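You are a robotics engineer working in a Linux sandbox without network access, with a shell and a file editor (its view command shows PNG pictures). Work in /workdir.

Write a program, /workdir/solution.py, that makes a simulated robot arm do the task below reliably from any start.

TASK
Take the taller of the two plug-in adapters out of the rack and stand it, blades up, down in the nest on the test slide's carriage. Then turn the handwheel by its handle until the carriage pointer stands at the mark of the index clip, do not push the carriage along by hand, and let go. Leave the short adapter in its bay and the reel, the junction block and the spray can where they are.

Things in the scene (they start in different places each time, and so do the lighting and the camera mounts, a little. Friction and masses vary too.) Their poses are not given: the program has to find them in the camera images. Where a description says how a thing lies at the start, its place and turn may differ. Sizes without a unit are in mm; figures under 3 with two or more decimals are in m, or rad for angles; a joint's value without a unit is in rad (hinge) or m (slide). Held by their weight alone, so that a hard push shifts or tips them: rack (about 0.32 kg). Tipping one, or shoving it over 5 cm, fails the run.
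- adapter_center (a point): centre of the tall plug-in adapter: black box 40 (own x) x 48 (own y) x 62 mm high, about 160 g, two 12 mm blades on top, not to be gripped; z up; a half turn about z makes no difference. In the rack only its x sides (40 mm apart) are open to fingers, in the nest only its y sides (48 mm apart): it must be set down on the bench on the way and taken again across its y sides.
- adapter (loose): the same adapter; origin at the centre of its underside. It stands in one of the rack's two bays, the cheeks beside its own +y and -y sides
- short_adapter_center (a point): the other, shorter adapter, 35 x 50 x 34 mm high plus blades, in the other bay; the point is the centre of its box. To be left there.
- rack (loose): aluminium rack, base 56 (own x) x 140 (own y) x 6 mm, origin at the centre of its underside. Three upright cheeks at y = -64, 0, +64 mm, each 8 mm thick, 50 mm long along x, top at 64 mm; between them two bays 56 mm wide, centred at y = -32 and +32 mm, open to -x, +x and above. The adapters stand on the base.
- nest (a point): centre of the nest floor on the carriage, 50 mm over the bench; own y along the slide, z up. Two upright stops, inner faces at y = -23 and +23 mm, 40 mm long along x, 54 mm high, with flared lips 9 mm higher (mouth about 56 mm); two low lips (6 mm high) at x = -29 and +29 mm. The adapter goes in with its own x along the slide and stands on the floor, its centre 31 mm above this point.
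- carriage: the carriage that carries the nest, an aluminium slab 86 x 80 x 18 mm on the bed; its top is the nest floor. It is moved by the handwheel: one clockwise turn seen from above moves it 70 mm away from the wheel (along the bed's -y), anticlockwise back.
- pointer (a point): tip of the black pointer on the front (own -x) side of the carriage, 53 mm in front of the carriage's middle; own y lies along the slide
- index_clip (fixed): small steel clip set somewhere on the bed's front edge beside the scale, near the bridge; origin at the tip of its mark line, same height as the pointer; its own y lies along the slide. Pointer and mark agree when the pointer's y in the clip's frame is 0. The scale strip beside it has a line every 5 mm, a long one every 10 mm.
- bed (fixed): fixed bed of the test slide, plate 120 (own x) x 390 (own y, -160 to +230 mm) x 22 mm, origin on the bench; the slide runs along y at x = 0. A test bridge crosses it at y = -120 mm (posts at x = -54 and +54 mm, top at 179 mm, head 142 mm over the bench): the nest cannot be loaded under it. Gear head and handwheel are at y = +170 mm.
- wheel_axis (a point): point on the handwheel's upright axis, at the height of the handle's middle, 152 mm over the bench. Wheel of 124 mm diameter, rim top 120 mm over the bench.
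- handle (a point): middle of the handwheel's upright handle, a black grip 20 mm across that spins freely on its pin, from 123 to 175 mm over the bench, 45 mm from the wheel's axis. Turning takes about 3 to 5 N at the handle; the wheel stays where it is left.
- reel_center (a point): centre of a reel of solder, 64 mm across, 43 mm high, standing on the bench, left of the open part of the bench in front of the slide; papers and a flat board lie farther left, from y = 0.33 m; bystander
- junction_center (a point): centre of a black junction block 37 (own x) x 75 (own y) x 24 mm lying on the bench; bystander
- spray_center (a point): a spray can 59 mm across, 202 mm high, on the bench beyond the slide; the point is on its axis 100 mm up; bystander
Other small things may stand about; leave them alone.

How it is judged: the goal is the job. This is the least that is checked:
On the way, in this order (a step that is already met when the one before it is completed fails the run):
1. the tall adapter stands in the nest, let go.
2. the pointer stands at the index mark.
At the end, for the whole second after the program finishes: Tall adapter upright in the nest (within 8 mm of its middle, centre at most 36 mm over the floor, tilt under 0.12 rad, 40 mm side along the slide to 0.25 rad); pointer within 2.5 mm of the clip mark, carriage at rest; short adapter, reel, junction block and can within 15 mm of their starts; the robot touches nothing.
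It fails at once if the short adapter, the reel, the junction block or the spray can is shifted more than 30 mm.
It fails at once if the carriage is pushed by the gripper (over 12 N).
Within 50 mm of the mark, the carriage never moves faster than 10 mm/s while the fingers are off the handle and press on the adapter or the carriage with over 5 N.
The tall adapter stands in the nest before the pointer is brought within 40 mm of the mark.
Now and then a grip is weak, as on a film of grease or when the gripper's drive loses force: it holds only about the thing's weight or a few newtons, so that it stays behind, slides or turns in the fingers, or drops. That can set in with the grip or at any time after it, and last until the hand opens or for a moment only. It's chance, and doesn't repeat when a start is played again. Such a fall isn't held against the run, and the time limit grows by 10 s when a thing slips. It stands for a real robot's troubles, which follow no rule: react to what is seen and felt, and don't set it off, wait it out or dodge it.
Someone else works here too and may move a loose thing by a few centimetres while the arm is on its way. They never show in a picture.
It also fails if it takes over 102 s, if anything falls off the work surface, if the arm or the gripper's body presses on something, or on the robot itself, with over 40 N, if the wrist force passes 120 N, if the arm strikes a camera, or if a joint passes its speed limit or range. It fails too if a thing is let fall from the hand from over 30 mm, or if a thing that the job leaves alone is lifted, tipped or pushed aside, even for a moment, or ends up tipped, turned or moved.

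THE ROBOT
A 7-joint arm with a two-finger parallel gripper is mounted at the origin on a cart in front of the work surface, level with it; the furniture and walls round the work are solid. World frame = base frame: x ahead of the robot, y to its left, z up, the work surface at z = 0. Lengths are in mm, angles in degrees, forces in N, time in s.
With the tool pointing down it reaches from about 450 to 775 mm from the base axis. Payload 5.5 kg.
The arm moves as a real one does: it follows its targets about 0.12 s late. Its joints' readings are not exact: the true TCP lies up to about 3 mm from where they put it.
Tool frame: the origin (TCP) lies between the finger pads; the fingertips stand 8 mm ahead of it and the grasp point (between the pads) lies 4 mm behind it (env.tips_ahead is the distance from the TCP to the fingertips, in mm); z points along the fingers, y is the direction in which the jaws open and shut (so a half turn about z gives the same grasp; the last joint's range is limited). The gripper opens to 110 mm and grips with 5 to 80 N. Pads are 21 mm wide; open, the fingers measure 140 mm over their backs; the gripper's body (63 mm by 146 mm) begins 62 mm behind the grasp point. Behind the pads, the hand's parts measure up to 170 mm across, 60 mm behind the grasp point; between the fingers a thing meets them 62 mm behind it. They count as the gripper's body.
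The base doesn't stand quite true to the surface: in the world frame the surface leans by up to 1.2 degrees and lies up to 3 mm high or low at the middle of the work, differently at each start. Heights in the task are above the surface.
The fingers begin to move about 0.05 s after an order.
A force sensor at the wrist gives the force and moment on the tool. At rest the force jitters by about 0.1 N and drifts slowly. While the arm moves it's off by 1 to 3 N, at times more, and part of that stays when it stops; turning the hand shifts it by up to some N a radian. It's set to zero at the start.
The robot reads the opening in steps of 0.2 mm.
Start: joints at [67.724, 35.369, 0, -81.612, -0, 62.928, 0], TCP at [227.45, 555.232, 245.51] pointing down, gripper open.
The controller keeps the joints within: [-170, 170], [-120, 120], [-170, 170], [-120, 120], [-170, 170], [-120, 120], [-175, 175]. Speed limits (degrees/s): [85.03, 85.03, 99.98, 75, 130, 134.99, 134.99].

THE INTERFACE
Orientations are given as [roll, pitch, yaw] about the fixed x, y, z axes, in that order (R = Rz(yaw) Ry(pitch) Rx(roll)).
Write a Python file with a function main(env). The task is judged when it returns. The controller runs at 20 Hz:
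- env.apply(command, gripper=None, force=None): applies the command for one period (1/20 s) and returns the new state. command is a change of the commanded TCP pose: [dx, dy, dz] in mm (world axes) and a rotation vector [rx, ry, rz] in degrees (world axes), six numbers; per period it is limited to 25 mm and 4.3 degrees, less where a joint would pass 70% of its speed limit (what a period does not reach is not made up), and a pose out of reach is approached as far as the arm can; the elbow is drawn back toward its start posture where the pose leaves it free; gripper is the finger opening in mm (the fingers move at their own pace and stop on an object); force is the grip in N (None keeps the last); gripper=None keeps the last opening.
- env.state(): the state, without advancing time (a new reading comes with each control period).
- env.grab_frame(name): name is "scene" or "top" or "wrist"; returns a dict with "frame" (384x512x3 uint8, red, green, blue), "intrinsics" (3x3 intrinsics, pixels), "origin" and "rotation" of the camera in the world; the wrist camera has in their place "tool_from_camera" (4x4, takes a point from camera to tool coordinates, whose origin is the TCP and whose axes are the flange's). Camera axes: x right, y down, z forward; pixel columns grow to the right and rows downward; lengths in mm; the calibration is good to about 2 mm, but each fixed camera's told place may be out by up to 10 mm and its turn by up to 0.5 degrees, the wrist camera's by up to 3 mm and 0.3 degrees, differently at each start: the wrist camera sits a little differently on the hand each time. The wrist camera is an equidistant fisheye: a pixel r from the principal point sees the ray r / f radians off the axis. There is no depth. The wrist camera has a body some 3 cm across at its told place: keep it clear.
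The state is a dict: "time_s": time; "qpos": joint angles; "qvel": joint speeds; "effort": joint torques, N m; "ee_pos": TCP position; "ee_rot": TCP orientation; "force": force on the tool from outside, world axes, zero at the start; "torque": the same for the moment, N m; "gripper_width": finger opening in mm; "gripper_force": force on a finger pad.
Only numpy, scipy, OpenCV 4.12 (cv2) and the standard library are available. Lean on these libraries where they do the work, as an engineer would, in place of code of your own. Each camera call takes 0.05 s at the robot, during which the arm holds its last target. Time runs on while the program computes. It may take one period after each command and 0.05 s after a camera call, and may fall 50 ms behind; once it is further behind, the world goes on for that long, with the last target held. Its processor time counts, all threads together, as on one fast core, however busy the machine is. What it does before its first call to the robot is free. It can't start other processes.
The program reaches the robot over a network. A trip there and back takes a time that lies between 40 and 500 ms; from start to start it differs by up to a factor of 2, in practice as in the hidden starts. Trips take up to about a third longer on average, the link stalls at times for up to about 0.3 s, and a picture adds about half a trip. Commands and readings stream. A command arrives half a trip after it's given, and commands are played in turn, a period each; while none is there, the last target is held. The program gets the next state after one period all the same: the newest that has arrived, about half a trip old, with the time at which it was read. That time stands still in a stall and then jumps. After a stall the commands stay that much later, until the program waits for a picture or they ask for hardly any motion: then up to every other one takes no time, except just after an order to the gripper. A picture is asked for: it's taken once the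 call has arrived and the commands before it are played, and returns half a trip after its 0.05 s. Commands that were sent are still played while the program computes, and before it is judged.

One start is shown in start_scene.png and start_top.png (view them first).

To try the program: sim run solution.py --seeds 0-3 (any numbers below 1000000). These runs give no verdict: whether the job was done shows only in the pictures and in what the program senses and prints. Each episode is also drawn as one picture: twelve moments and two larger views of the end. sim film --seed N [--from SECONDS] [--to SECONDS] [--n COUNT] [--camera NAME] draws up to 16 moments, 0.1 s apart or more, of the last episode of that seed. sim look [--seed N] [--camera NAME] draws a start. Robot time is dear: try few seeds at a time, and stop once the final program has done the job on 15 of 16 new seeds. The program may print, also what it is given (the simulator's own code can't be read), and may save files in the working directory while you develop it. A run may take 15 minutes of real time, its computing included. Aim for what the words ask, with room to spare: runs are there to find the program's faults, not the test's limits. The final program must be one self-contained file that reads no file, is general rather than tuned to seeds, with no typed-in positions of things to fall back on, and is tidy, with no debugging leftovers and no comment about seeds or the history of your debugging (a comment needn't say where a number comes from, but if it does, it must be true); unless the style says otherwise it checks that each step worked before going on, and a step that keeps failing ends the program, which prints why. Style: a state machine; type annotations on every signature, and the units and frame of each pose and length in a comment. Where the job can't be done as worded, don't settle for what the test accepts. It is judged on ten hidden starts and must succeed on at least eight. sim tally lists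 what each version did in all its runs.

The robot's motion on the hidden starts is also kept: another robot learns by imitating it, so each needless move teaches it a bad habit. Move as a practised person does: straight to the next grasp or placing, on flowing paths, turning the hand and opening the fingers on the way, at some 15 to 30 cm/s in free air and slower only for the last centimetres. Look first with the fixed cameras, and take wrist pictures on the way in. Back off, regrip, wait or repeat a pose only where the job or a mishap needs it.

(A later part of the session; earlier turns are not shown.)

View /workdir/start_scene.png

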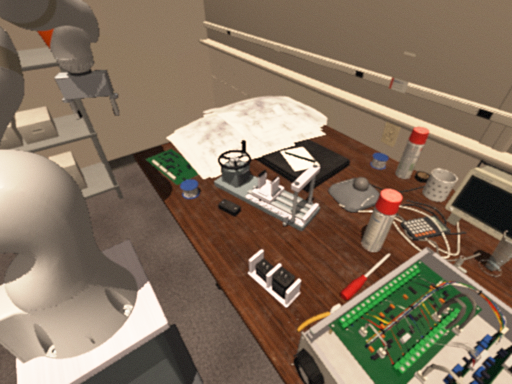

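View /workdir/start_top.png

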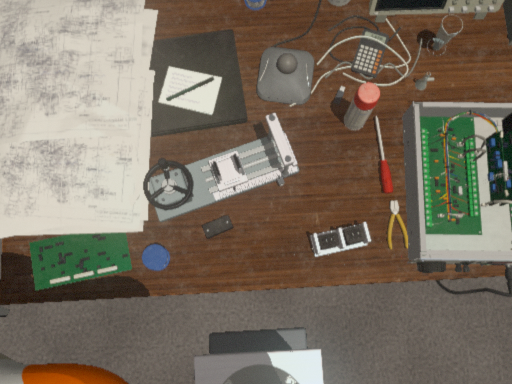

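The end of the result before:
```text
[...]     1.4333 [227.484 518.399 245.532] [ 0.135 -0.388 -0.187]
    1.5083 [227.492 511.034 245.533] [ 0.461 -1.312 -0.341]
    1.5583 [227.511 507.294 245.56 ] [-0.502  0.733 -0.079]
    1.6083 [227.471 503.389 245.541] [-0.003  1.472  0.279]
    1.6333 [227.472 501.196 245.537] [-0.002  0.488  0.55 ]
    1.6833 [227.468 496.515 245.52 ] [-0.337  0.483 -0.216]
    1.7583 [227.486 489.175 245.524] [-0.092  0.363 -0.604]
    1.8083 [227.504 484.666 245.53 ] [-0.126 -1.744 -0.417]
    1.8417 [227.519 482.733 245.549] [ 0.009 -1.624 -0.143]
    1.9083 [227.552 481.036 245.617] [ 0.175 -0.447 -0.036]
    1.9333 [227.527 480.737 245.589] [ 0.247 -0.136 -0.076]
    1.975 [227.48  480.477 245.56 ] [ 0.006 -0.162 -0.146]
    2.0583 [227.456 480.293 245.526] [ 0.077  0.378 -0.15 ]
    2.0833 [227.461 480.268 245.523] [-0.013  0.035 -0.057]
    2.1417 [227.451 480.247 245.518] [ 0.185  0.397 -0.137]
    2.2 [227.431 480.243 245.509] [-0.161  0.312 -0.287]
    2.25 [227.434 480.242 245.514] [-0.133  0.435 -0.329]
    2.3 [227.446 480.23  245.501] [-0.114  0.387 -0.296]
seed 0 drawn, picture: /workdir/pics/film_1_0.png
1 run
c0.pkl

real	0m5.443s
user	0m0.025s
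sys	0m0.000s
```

```bash
cd /workdir; cat > dev/u.py <<'E'
import numpy as np, cv2, pickle
from scipy.spatial.transform import Rotation as Ro
np.set_printoptions(precision=2,suppress=True,linewidth=160)
def back(f,uv,z):
    R=Ro.from_euler('xyz',f['rotation'],degrees=True).as_matrix()
    d=R@np.linalg.inv(f['intrinsics'])@[uv[0],uv[1],1]
    return f['origin']+d*(z-f['origin'][2])/d[2]
def zoom(im,x0,y0,x1,y1,k):
    return cv2.resize(im[y0:y1,x0:x1],None,fx=k,fy=k,interpolation=cv2.INTER_CUBIC)
def save(n,im): cv2.imwrite(n,im[...,::-1])
E
cd dev; python3 -c "
from u import *
d=pickle.load(open('../data/c0.pkl','rb'));t=d['top']
save('../a.png',zoom(t['frame'],120,110,420,290,5))
for n,uv,z in [('rack',(361,233),50),('wheel',(159,165),120),('nest',(229,178),50),('clip',(262,209),22),('can',(349,110),200),('junc',(236,266),24)]: print(n,back(t,uv,z))
"
```

View /workdir/a.png

```text
rack [ 457.43 -256.88   50.  ]
wheel [621.2  245.42 120.  ]
nest [603.04  76.59  50.  ]
clip [525.91  -8.    22.  ]
can [ 729.7  -214.43  200.  ]
junc [379.11  59.61  24.  ]
```

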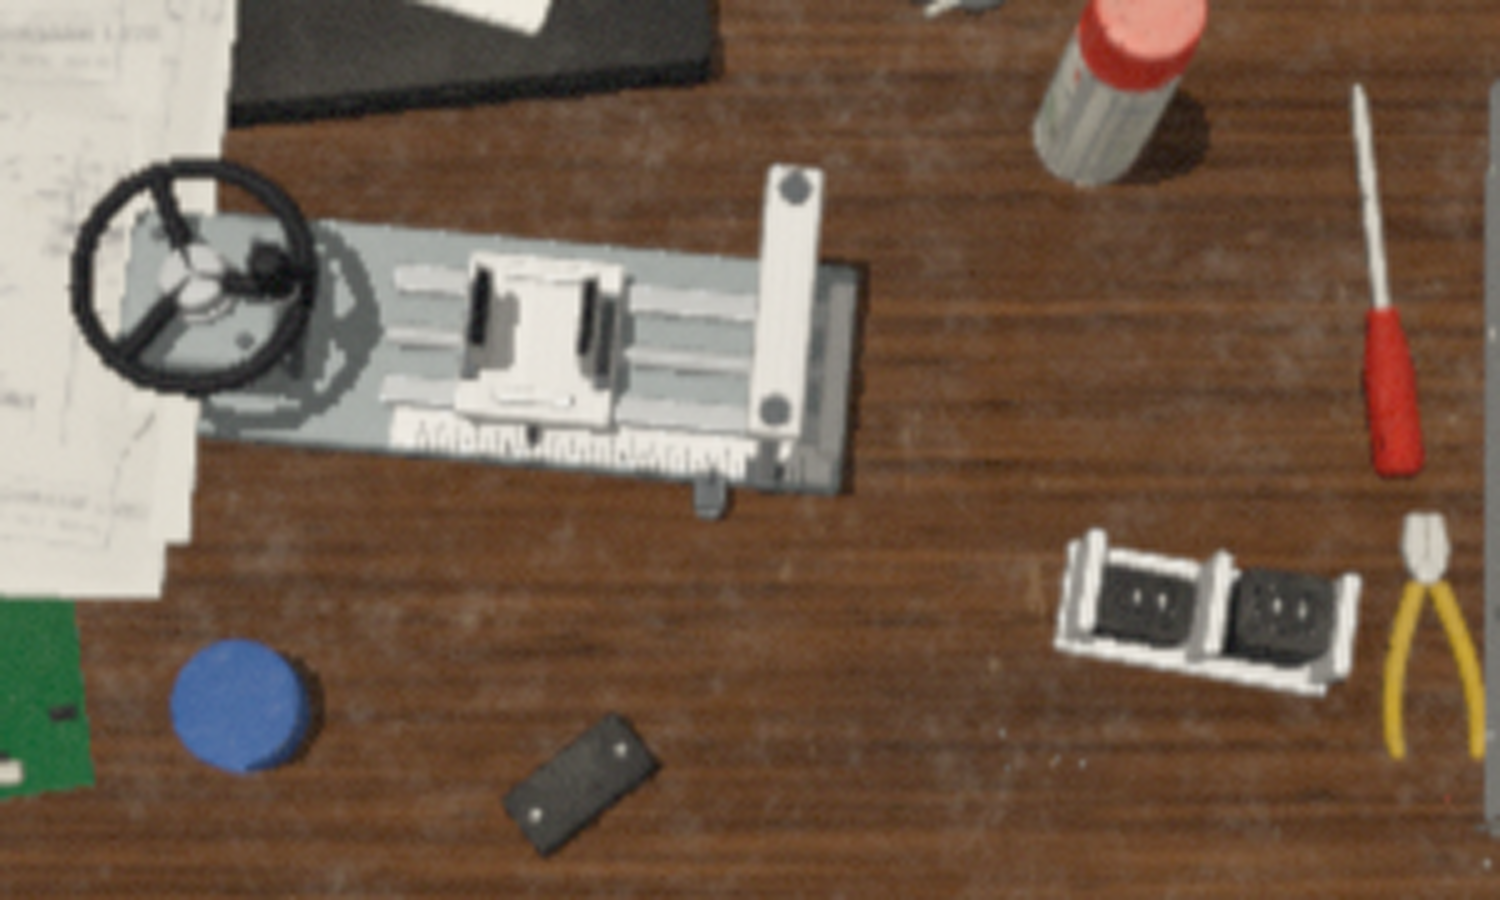

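```bash
cd /workdir; cat > dev/cap1.py <<'E'
import numpy as np, pickle
from scipy.spatial.transform import Rotation as Ro
def main(env):
    s=env.state(); P=s['ee_pos'].copy(); R=Ro.from_euler('xyz',s['ee_rot'],degrees=True)
    out={n:env.grab_frame(n) for n in('top','scene')}; out['w']=[]
    def go(p,yaw):
        nonlocal P,R
        R1=Ro.from_euler('xyz',[180,0,yaw],degrees=True); rv=(R1*R.inv()).as_rotvec(degrees=True); d=np.array(p,float)-P
        n=int(max(np.linalg.norm(d)/7,np.linalg.norm(rv)/2.2,6))
        u=np.linspace(0,1,n+1); u=u*u*(3-2*u)
        for k in np.diff(u): env.apply(list(d*k)+list(rv*k))
        P=np.array(p,float);R=R1
        for i in range(5): s=env.apply([0]*6)
        f=env.grab_frame('wrist'); s=env.state(); out['w'].append((f,s)); print(p,yaw,s['ee_pos'].round(2),s['ee_rot'].round(2),s['qpos'].round(0),s['force'].round(1))
    go([600,250,230],-90);go([560,170,230],-90);go([620,180,200],-90);go([540,60,200],-90);go([600,60,150],-90);go([500,20,110],-90);go([480,-20,80],-90)
    go([480,100,100],-180);go([520,60,130],-180);go([540,0,200],-180);go([560,200,200],-180);go([600,70,200],-270);go([520,-20,200],-270)
    go([460,-200,200],-180);go([430,-260,130],-180);go([460,-280,120],-90);go([460,-220,140],-90);go([460,-150,170],-90)
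    pickle.dump(out,open('data/c1.pkl','wb'))
E
sim run dev/cap1.py --seeds 0; cd dev; python3 -c "
from u import *
d=pickle.load(open('../data/c1.pkl','rb'));w=[f['frame'] for f,s in d['w']]
save('../a.png',np.vstack([np.hstack(w[i:i+3]) for i in (0,3,6)]))
save('../b.png',np.vstack([np.hstack(w[i:i+3]) for i in (9,12,15)]))
"
```

View /workdir/a.png

View /workdir/b.png

```text
seed 0: stopped at 11.10 s: the arm or the gripper's body pressed on something with over 40 N (gripper body/arm wrist3 on bed_c9) (11.1 s)
  peaks (forces smoothed over 0.04 s; joint_speed as a share of its limit): {'wrist_N': 47.29, 'joint_speed': 0.49}
  printed:
    [600, 250, 230] -90 [599.99 250.01 229.99] [-180.   -0.  -90.] [ 22.  43.   0. -71.  -0.  66. -67.] [-1.5  0.1 -0.1]
    [560, 170, 230] -90 [560. 170. 230.] [-180.   -0.  -90.] [ 17.  35.  -0. -85.   0.  60. -73.] [-1.7  0.1  0.1]
    [620, 180, 200] -90 [619.99 179.99 199.99] [-180.   -0.  -90.] [ 16.  44.  -0. -74.   0.  62. -74.] [-1.9  0.1  0.1]
    [540, 60, 200] -90 [540.    59.99 200.  ] [180.  -0. -90.] [  7.  32.  -1. -95.   0.  53. -84.] [-1.5  0.2  0.2]
    [600, 60, 150] -90 [599.99  59.97 150.  ] [180.  -0. -90.] [  6.  43.  -1. -85.   0.  53. -85.] [-1.6 -0.1 -0.1]
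    [500, 20, 110] -90 [500.02  19.97 110.  ] [180.  -0. -90.] [   3.   37.   -0. -105.    0.   39.  -88.] [-1.5  0.3  0.2]
seed 0 drawn, picture: /workdir/pics/film_2_0.png
1 run
Traceback (most recent call last):
  File "<string>", line 3, in <module>
    d=pickle.load(open('../data/c1.pkl','rb'));w=[f['frame'] for f,s in d['w']]
                  ~~~~^^^^^^^^^^^^^^^^^^^^^^^
FileNotFoundError: [Errno 2] No such file or directory: '../data/c1.pkl'
```

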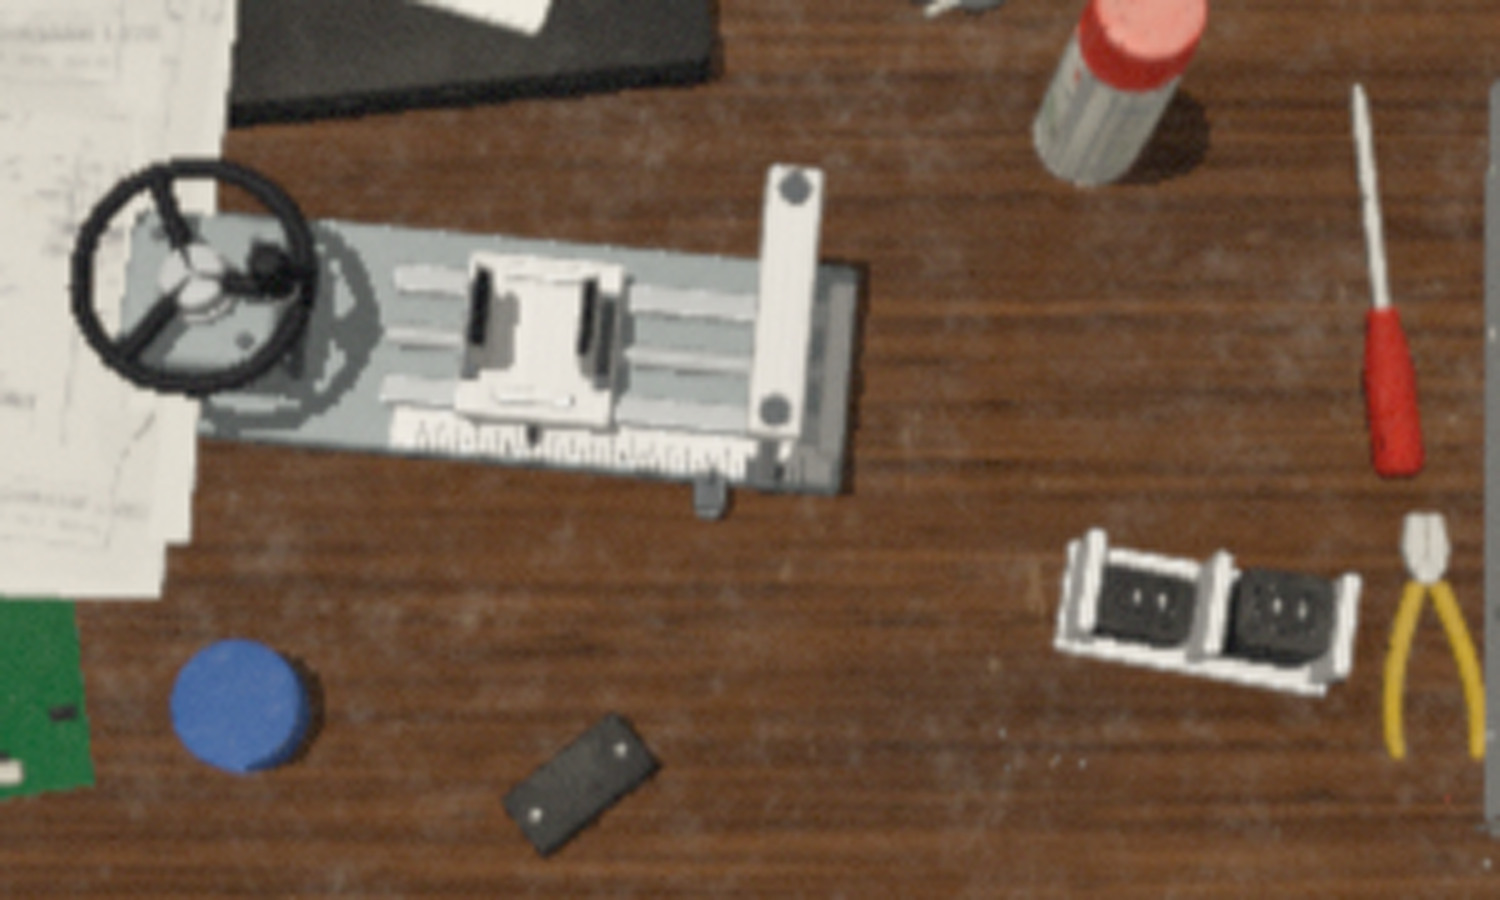

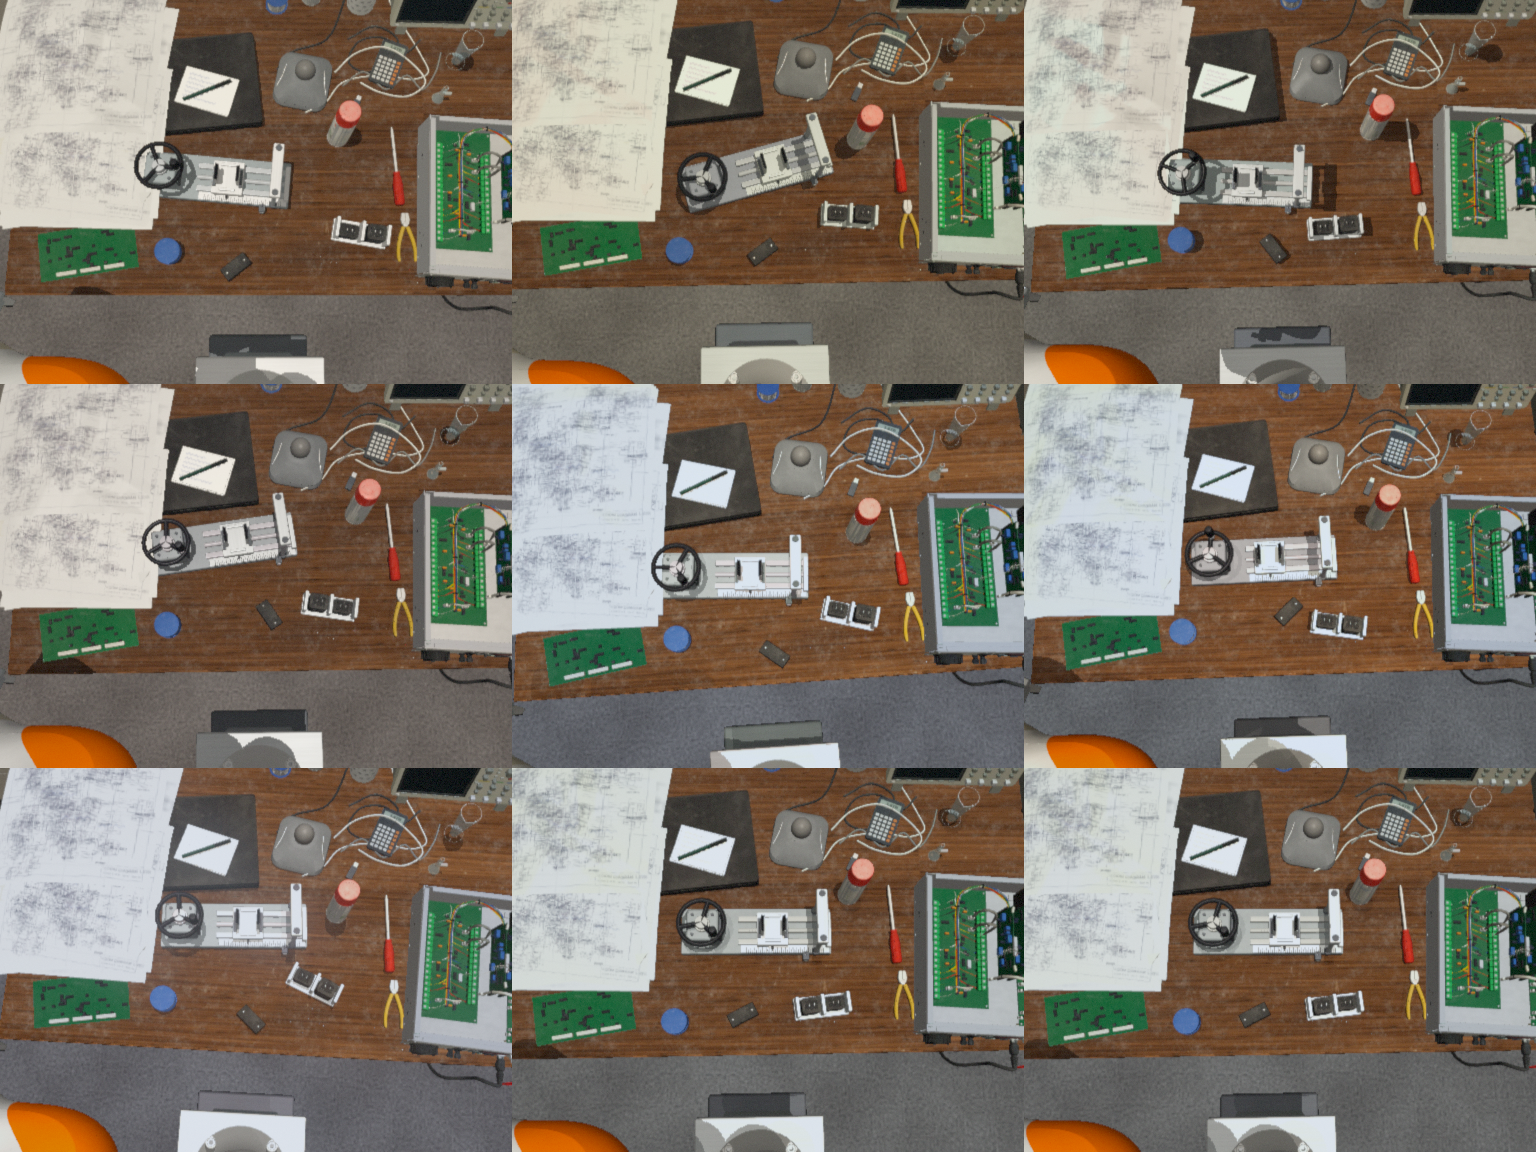

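```bash
cd /workdir; python3 - <<'E'
s=open('dev/cap1.py').read()
i=s.index("    go([600,250")
s=s[:i]+"""    go([600,250,230],-90);go([560,170,230],-90);go([620,180,200],-90);go([540,60,200],-90);go([600,60,150],-90);go([520,60,125],-90);go([470,10,125],-90)
    go([480,100,125],-180);go([520,80,130],-180);go([540,0,210],-180);go([560,200,210],-180);go([600,70,210],-270);go([520,-20,210],-270)
    go([460,-200,200],-180);go([430,-240,130],-180);go([460,-260,120],-90);go([460,-220,140],-90);go([460,-150,170],-90)
    pickle.dump(out,open('data/c1.pkl','wb'))
"""
open('dev/cap1.py','w').write(s)
E
sim run dev/cap1.py --seeds 0; cd dev; python3 -c "
from u import *
d=pickle.load(open('../data/c1.pkl','rb'));w=[f['frame'] for f,s in d['w']]
save('../a.png',np.vstack([np.hstack(w[i:i+3]) for i in (0,3,6)]))
save('../b.png',np.vstack([np.hstack(w[i:i+3]) for i in (9,12,15)]))
"
```

View /workdir/a.png

View /workdir/b.png

```text
seed 0: ran (32.29 s)
  peaks (forces smoothed over 0.04 s; joint_speed as a share of its limit): {'wrist_N': 107.0, 'joint_speed': 0.57}
  printed:
    [600, 250, 230] -90 [599.99 250.01 229.99] [-180.   -0.  -90.] [ 22.  43.   0. -71.  -0.  66. -67.] [-1.5  0.1 -0.1]
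    [560, 170, 230] -90 [560. 170. 230.] [-180.   -0.  -90.] [ 17.  35.  -0. -85.   0.  60. -73.] [-1.7  0.1  0.1]
    [620, 180, 200] -90 [619.99 179.99 199.99] [-180.   -0.  -90.] [ 16.  44.  -0. -74.   0.  62. -74.] [-1.9  0.1  0.1]
    [540, 60, 200] -90 [540.    59.99 200.  ] [180.  -0. -90.] [  7.  32.  -1. -95.   0.  53. -84.] [-1.5  0.2  0.2]
    [600, 60, 150] -90 [599.99  59.97 150.  ] [180.  -0. -90.] [  6.  43.  -1. -85.   0.  53. -85.] [-1.6 -0.1 -0.1]
    [520, 60, 125] -90 [520.4   59.99 125.17] [-179.95    0.    -90.  ] [   7.   37.   -0. -100.    0.   43.  -84.] [ 1.3 -0.4  2.5]
    [470, 10, 125] -90 [470.01  10.   125.  ] [-180.   -0.  -90.] [   2.   32.   -0. -110.    0.   38.  -89.] [-1.9  0.2 -0.3]
    [480, 100, 125] -180 [479.99  99.98 125.  ] [-180.   -0. -180.] [  24.   35.  -16. -106.   14.   41.    0.] [ 3.3 -3.2  0.1]
    [520, 80, 130] -180 [519.98  79.99 129.99] [-180.   -0.  180.] [  19.   38.  -13. -100.   12.   44.   -0.] [ 3.2 -3.3 -0.1]
    [540, 0, 210] -180 [ 5.4000e+02 -1.0000e-02  2.0999e+02] [-180.   -0.  180.] [  8.  31. -11. -95.   7.  54.  -5.] [ 3.2 -3.   0.1]
    [560, 200, 210] -180 [560.   199.98 209.99] [-180.   -0. -180.] [ 23.  37.  -4. -84.   3.  59.  17.] [ 3.6 -3.3  0.2]
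    [600, 70, 210] -270 [599.99  69.98 209.99] [-180.   -0.   90.] [ 17.  39. -16. -82.  11.  60.  89.] [ 0.2 -7.9  0.1]
    [520, -20, 210] -270 [520.01 -20.   210.  ] [-180.   -0.   90.] [  7.  29. -12. -99.   7.  53.  82.] [-0.2 -7.8 -0. ]
    [460, -200, 200] -180 [ 460.01 -200.    200.  ] [180.  -0. 180.] [ -28.   28.    6. -102.   -4.   50.  -21.] [ 3.2 -2.9  0.1]
    [430, -240, 130] -180 [ 430. -240.  130.] [-180.   -0. -180.] [ -32.   34.    4. -106.   -3.   41.  -27.] [ 3.2 -3.1  0.2]
    [460, -260, 120] -90 [ 460. -260.  120.] [180.  -0. -90.] [ -42.   39.   16. -100.  -15.   43. -108.] [-1.7  0.1 -0.1]
    [460, -220, 140] -90 [ 460.01 -220.01  140.  ] [-180.   -0.  -90.] [ -36.   35.   14. -103.  -12.   44. -106.] [-1.7  0.3 -0. ]
    [460, -150, 170] -90 [ 460.   -150.02  169.99] [-180.   -0.  -90.] [ -28.   29.   12. -106.   -9.   45. -101.] [-1.8  0.1  0.3]
seed 0 drawn, picture: /workdir/pics/film_3_0.png
1 run
```

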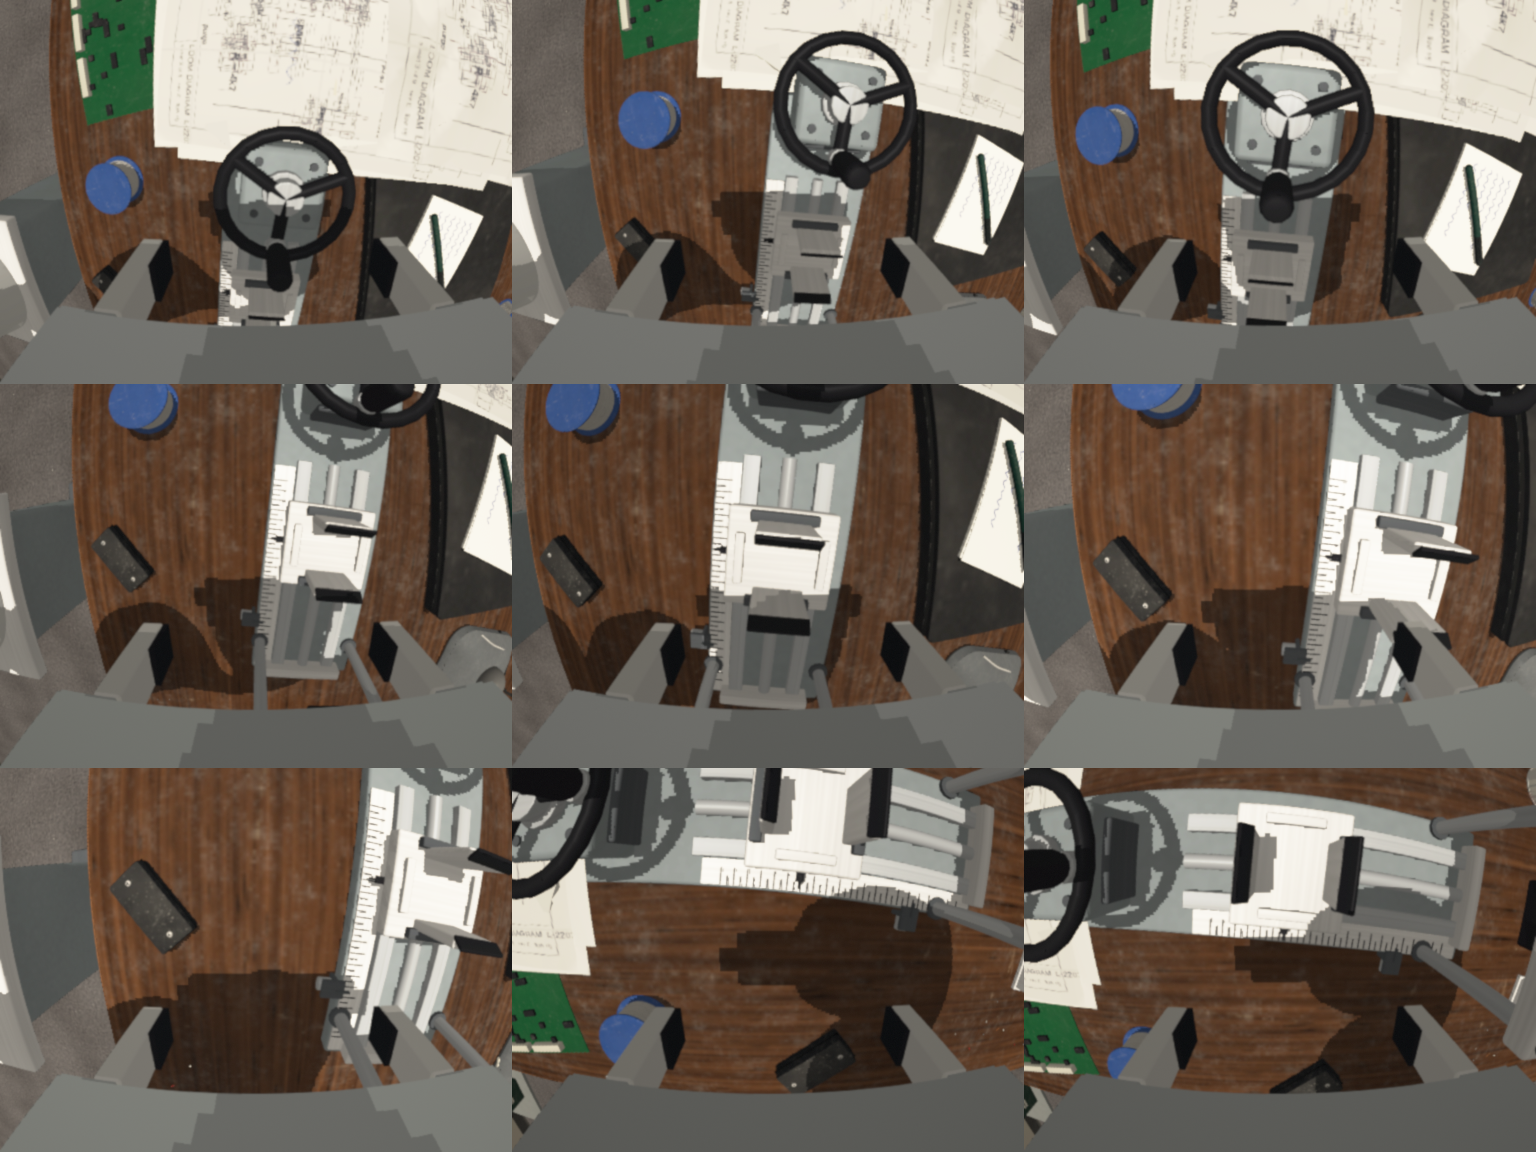

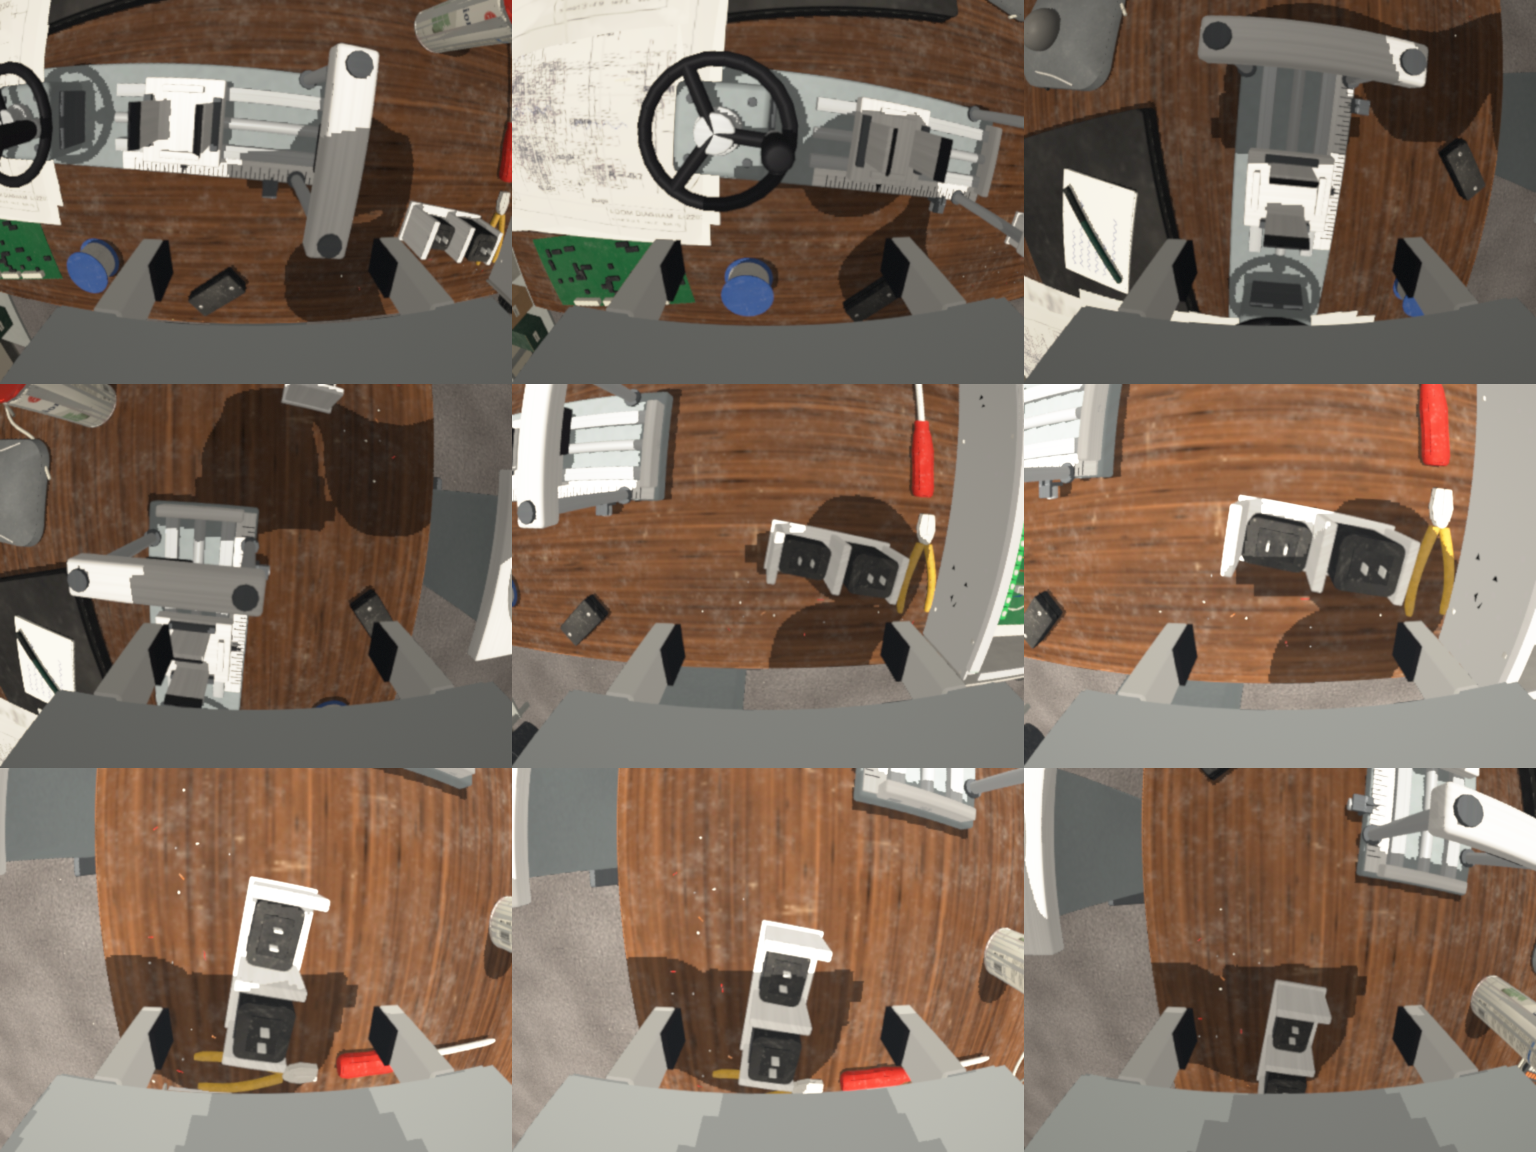

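```bash
cd /workdir; cat > dev/cap2.py <<'E'
import pickle, glob
def main(env):
    out={n:env.grab_frame(n) for n in('top','scene')}
    pickle.dump(out,open('data/t%02d.pkl'%int(out['top']['origin'][0]*1000),'wb'))
    print(out['top']['origin'],out['top']['intrinsics'][0,0],env.state()['time_s'])
E
sim run dev/cap2.py --seeds 1-12 | grep -v -e peaks -e drawn -e printed; cd dev; python3 -c "
from u import *
d=pickle.load(open('../data/c1.pkl','rb'));w=[f['frame'] for f,s in d['w']]
g=lambda im:(255*(im/255.)**.6).astype(np.uint8)
save('../a.png',np.vstack([np.hstack([zoom(g(w[5]),230,60,480,330,3),zoom(g(w[6]),262,10,512,280,3)]),zoom(g(w[7]),160,0,460,180,5)]))
save('../b.png',np.vstack([np.hstack([zoom(g(w[15]),170,100,357,320,4),zoom(g(w[2]),170,20,357,240,4)]),zoom(g(w[14]),180,100,429,230,6)[:,:1496].repeat(1,0) if 0 else cv2.resize(zoom(g(w[14]),180,100,429,230,6),(1496,780))]))
"
```

View /workdir/a.png

View /workdir/b.png

```text
seed 1: ran (1.69 s)
    [ 303.45399824    7.04359571 1395.25726087] 537.392217124879 0.325
seed 2: ran (1.86 s)
    [ 265.15259833  -23.67392325 1422.73141392] 537.392217124879 0.4917
seed 3: ran (1.69 s)
    [ 256.86075995  -12.24215093 1410.5959997 ] 537.392217124879 0.3333
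seed 4: ran (1.83 s)
    [ 299.70555405    8.04306261 1391.95808211] 537.392217124879 0.475
seed 5: ran (1.86 s)
    [ 259.5967835   -21.74400233 1416.30046762] 537.392217124879 0.5083
seed 6: ran (1.85 s)
    [ 285.38347755  -20.07524421 1427.196846  ] 537.392217124879 0.4833
seed 7: ran (1.87 s)
    [ 267.68479335  -10.21897406 1387.77470171] 537.392217124879 0.5
seed 8: ran (1.82 s)
    [ 267.69349705    9.50071881 1414.67807247] 537.392217124879 0.45
seed 9: ran (1.81 s)
    [ 278.27565854   10.17755512 1419.9224247 ] 537.392217124879 0.45
seed 10: ran (1.77 s)
    [ 291.35823972  -14.31340332 1427.44679352] 537.392217124879 0.4
seed 11: ran (1.89 s)
    [ 247.0033786    10.14833935 1385.62151055] 537.392217124879 0.5333
seed 12: ran (1.77 s)
    [ 242.89832753    8.96410435 1418.32435614] 537.392217124879 0.4083
12 run
```

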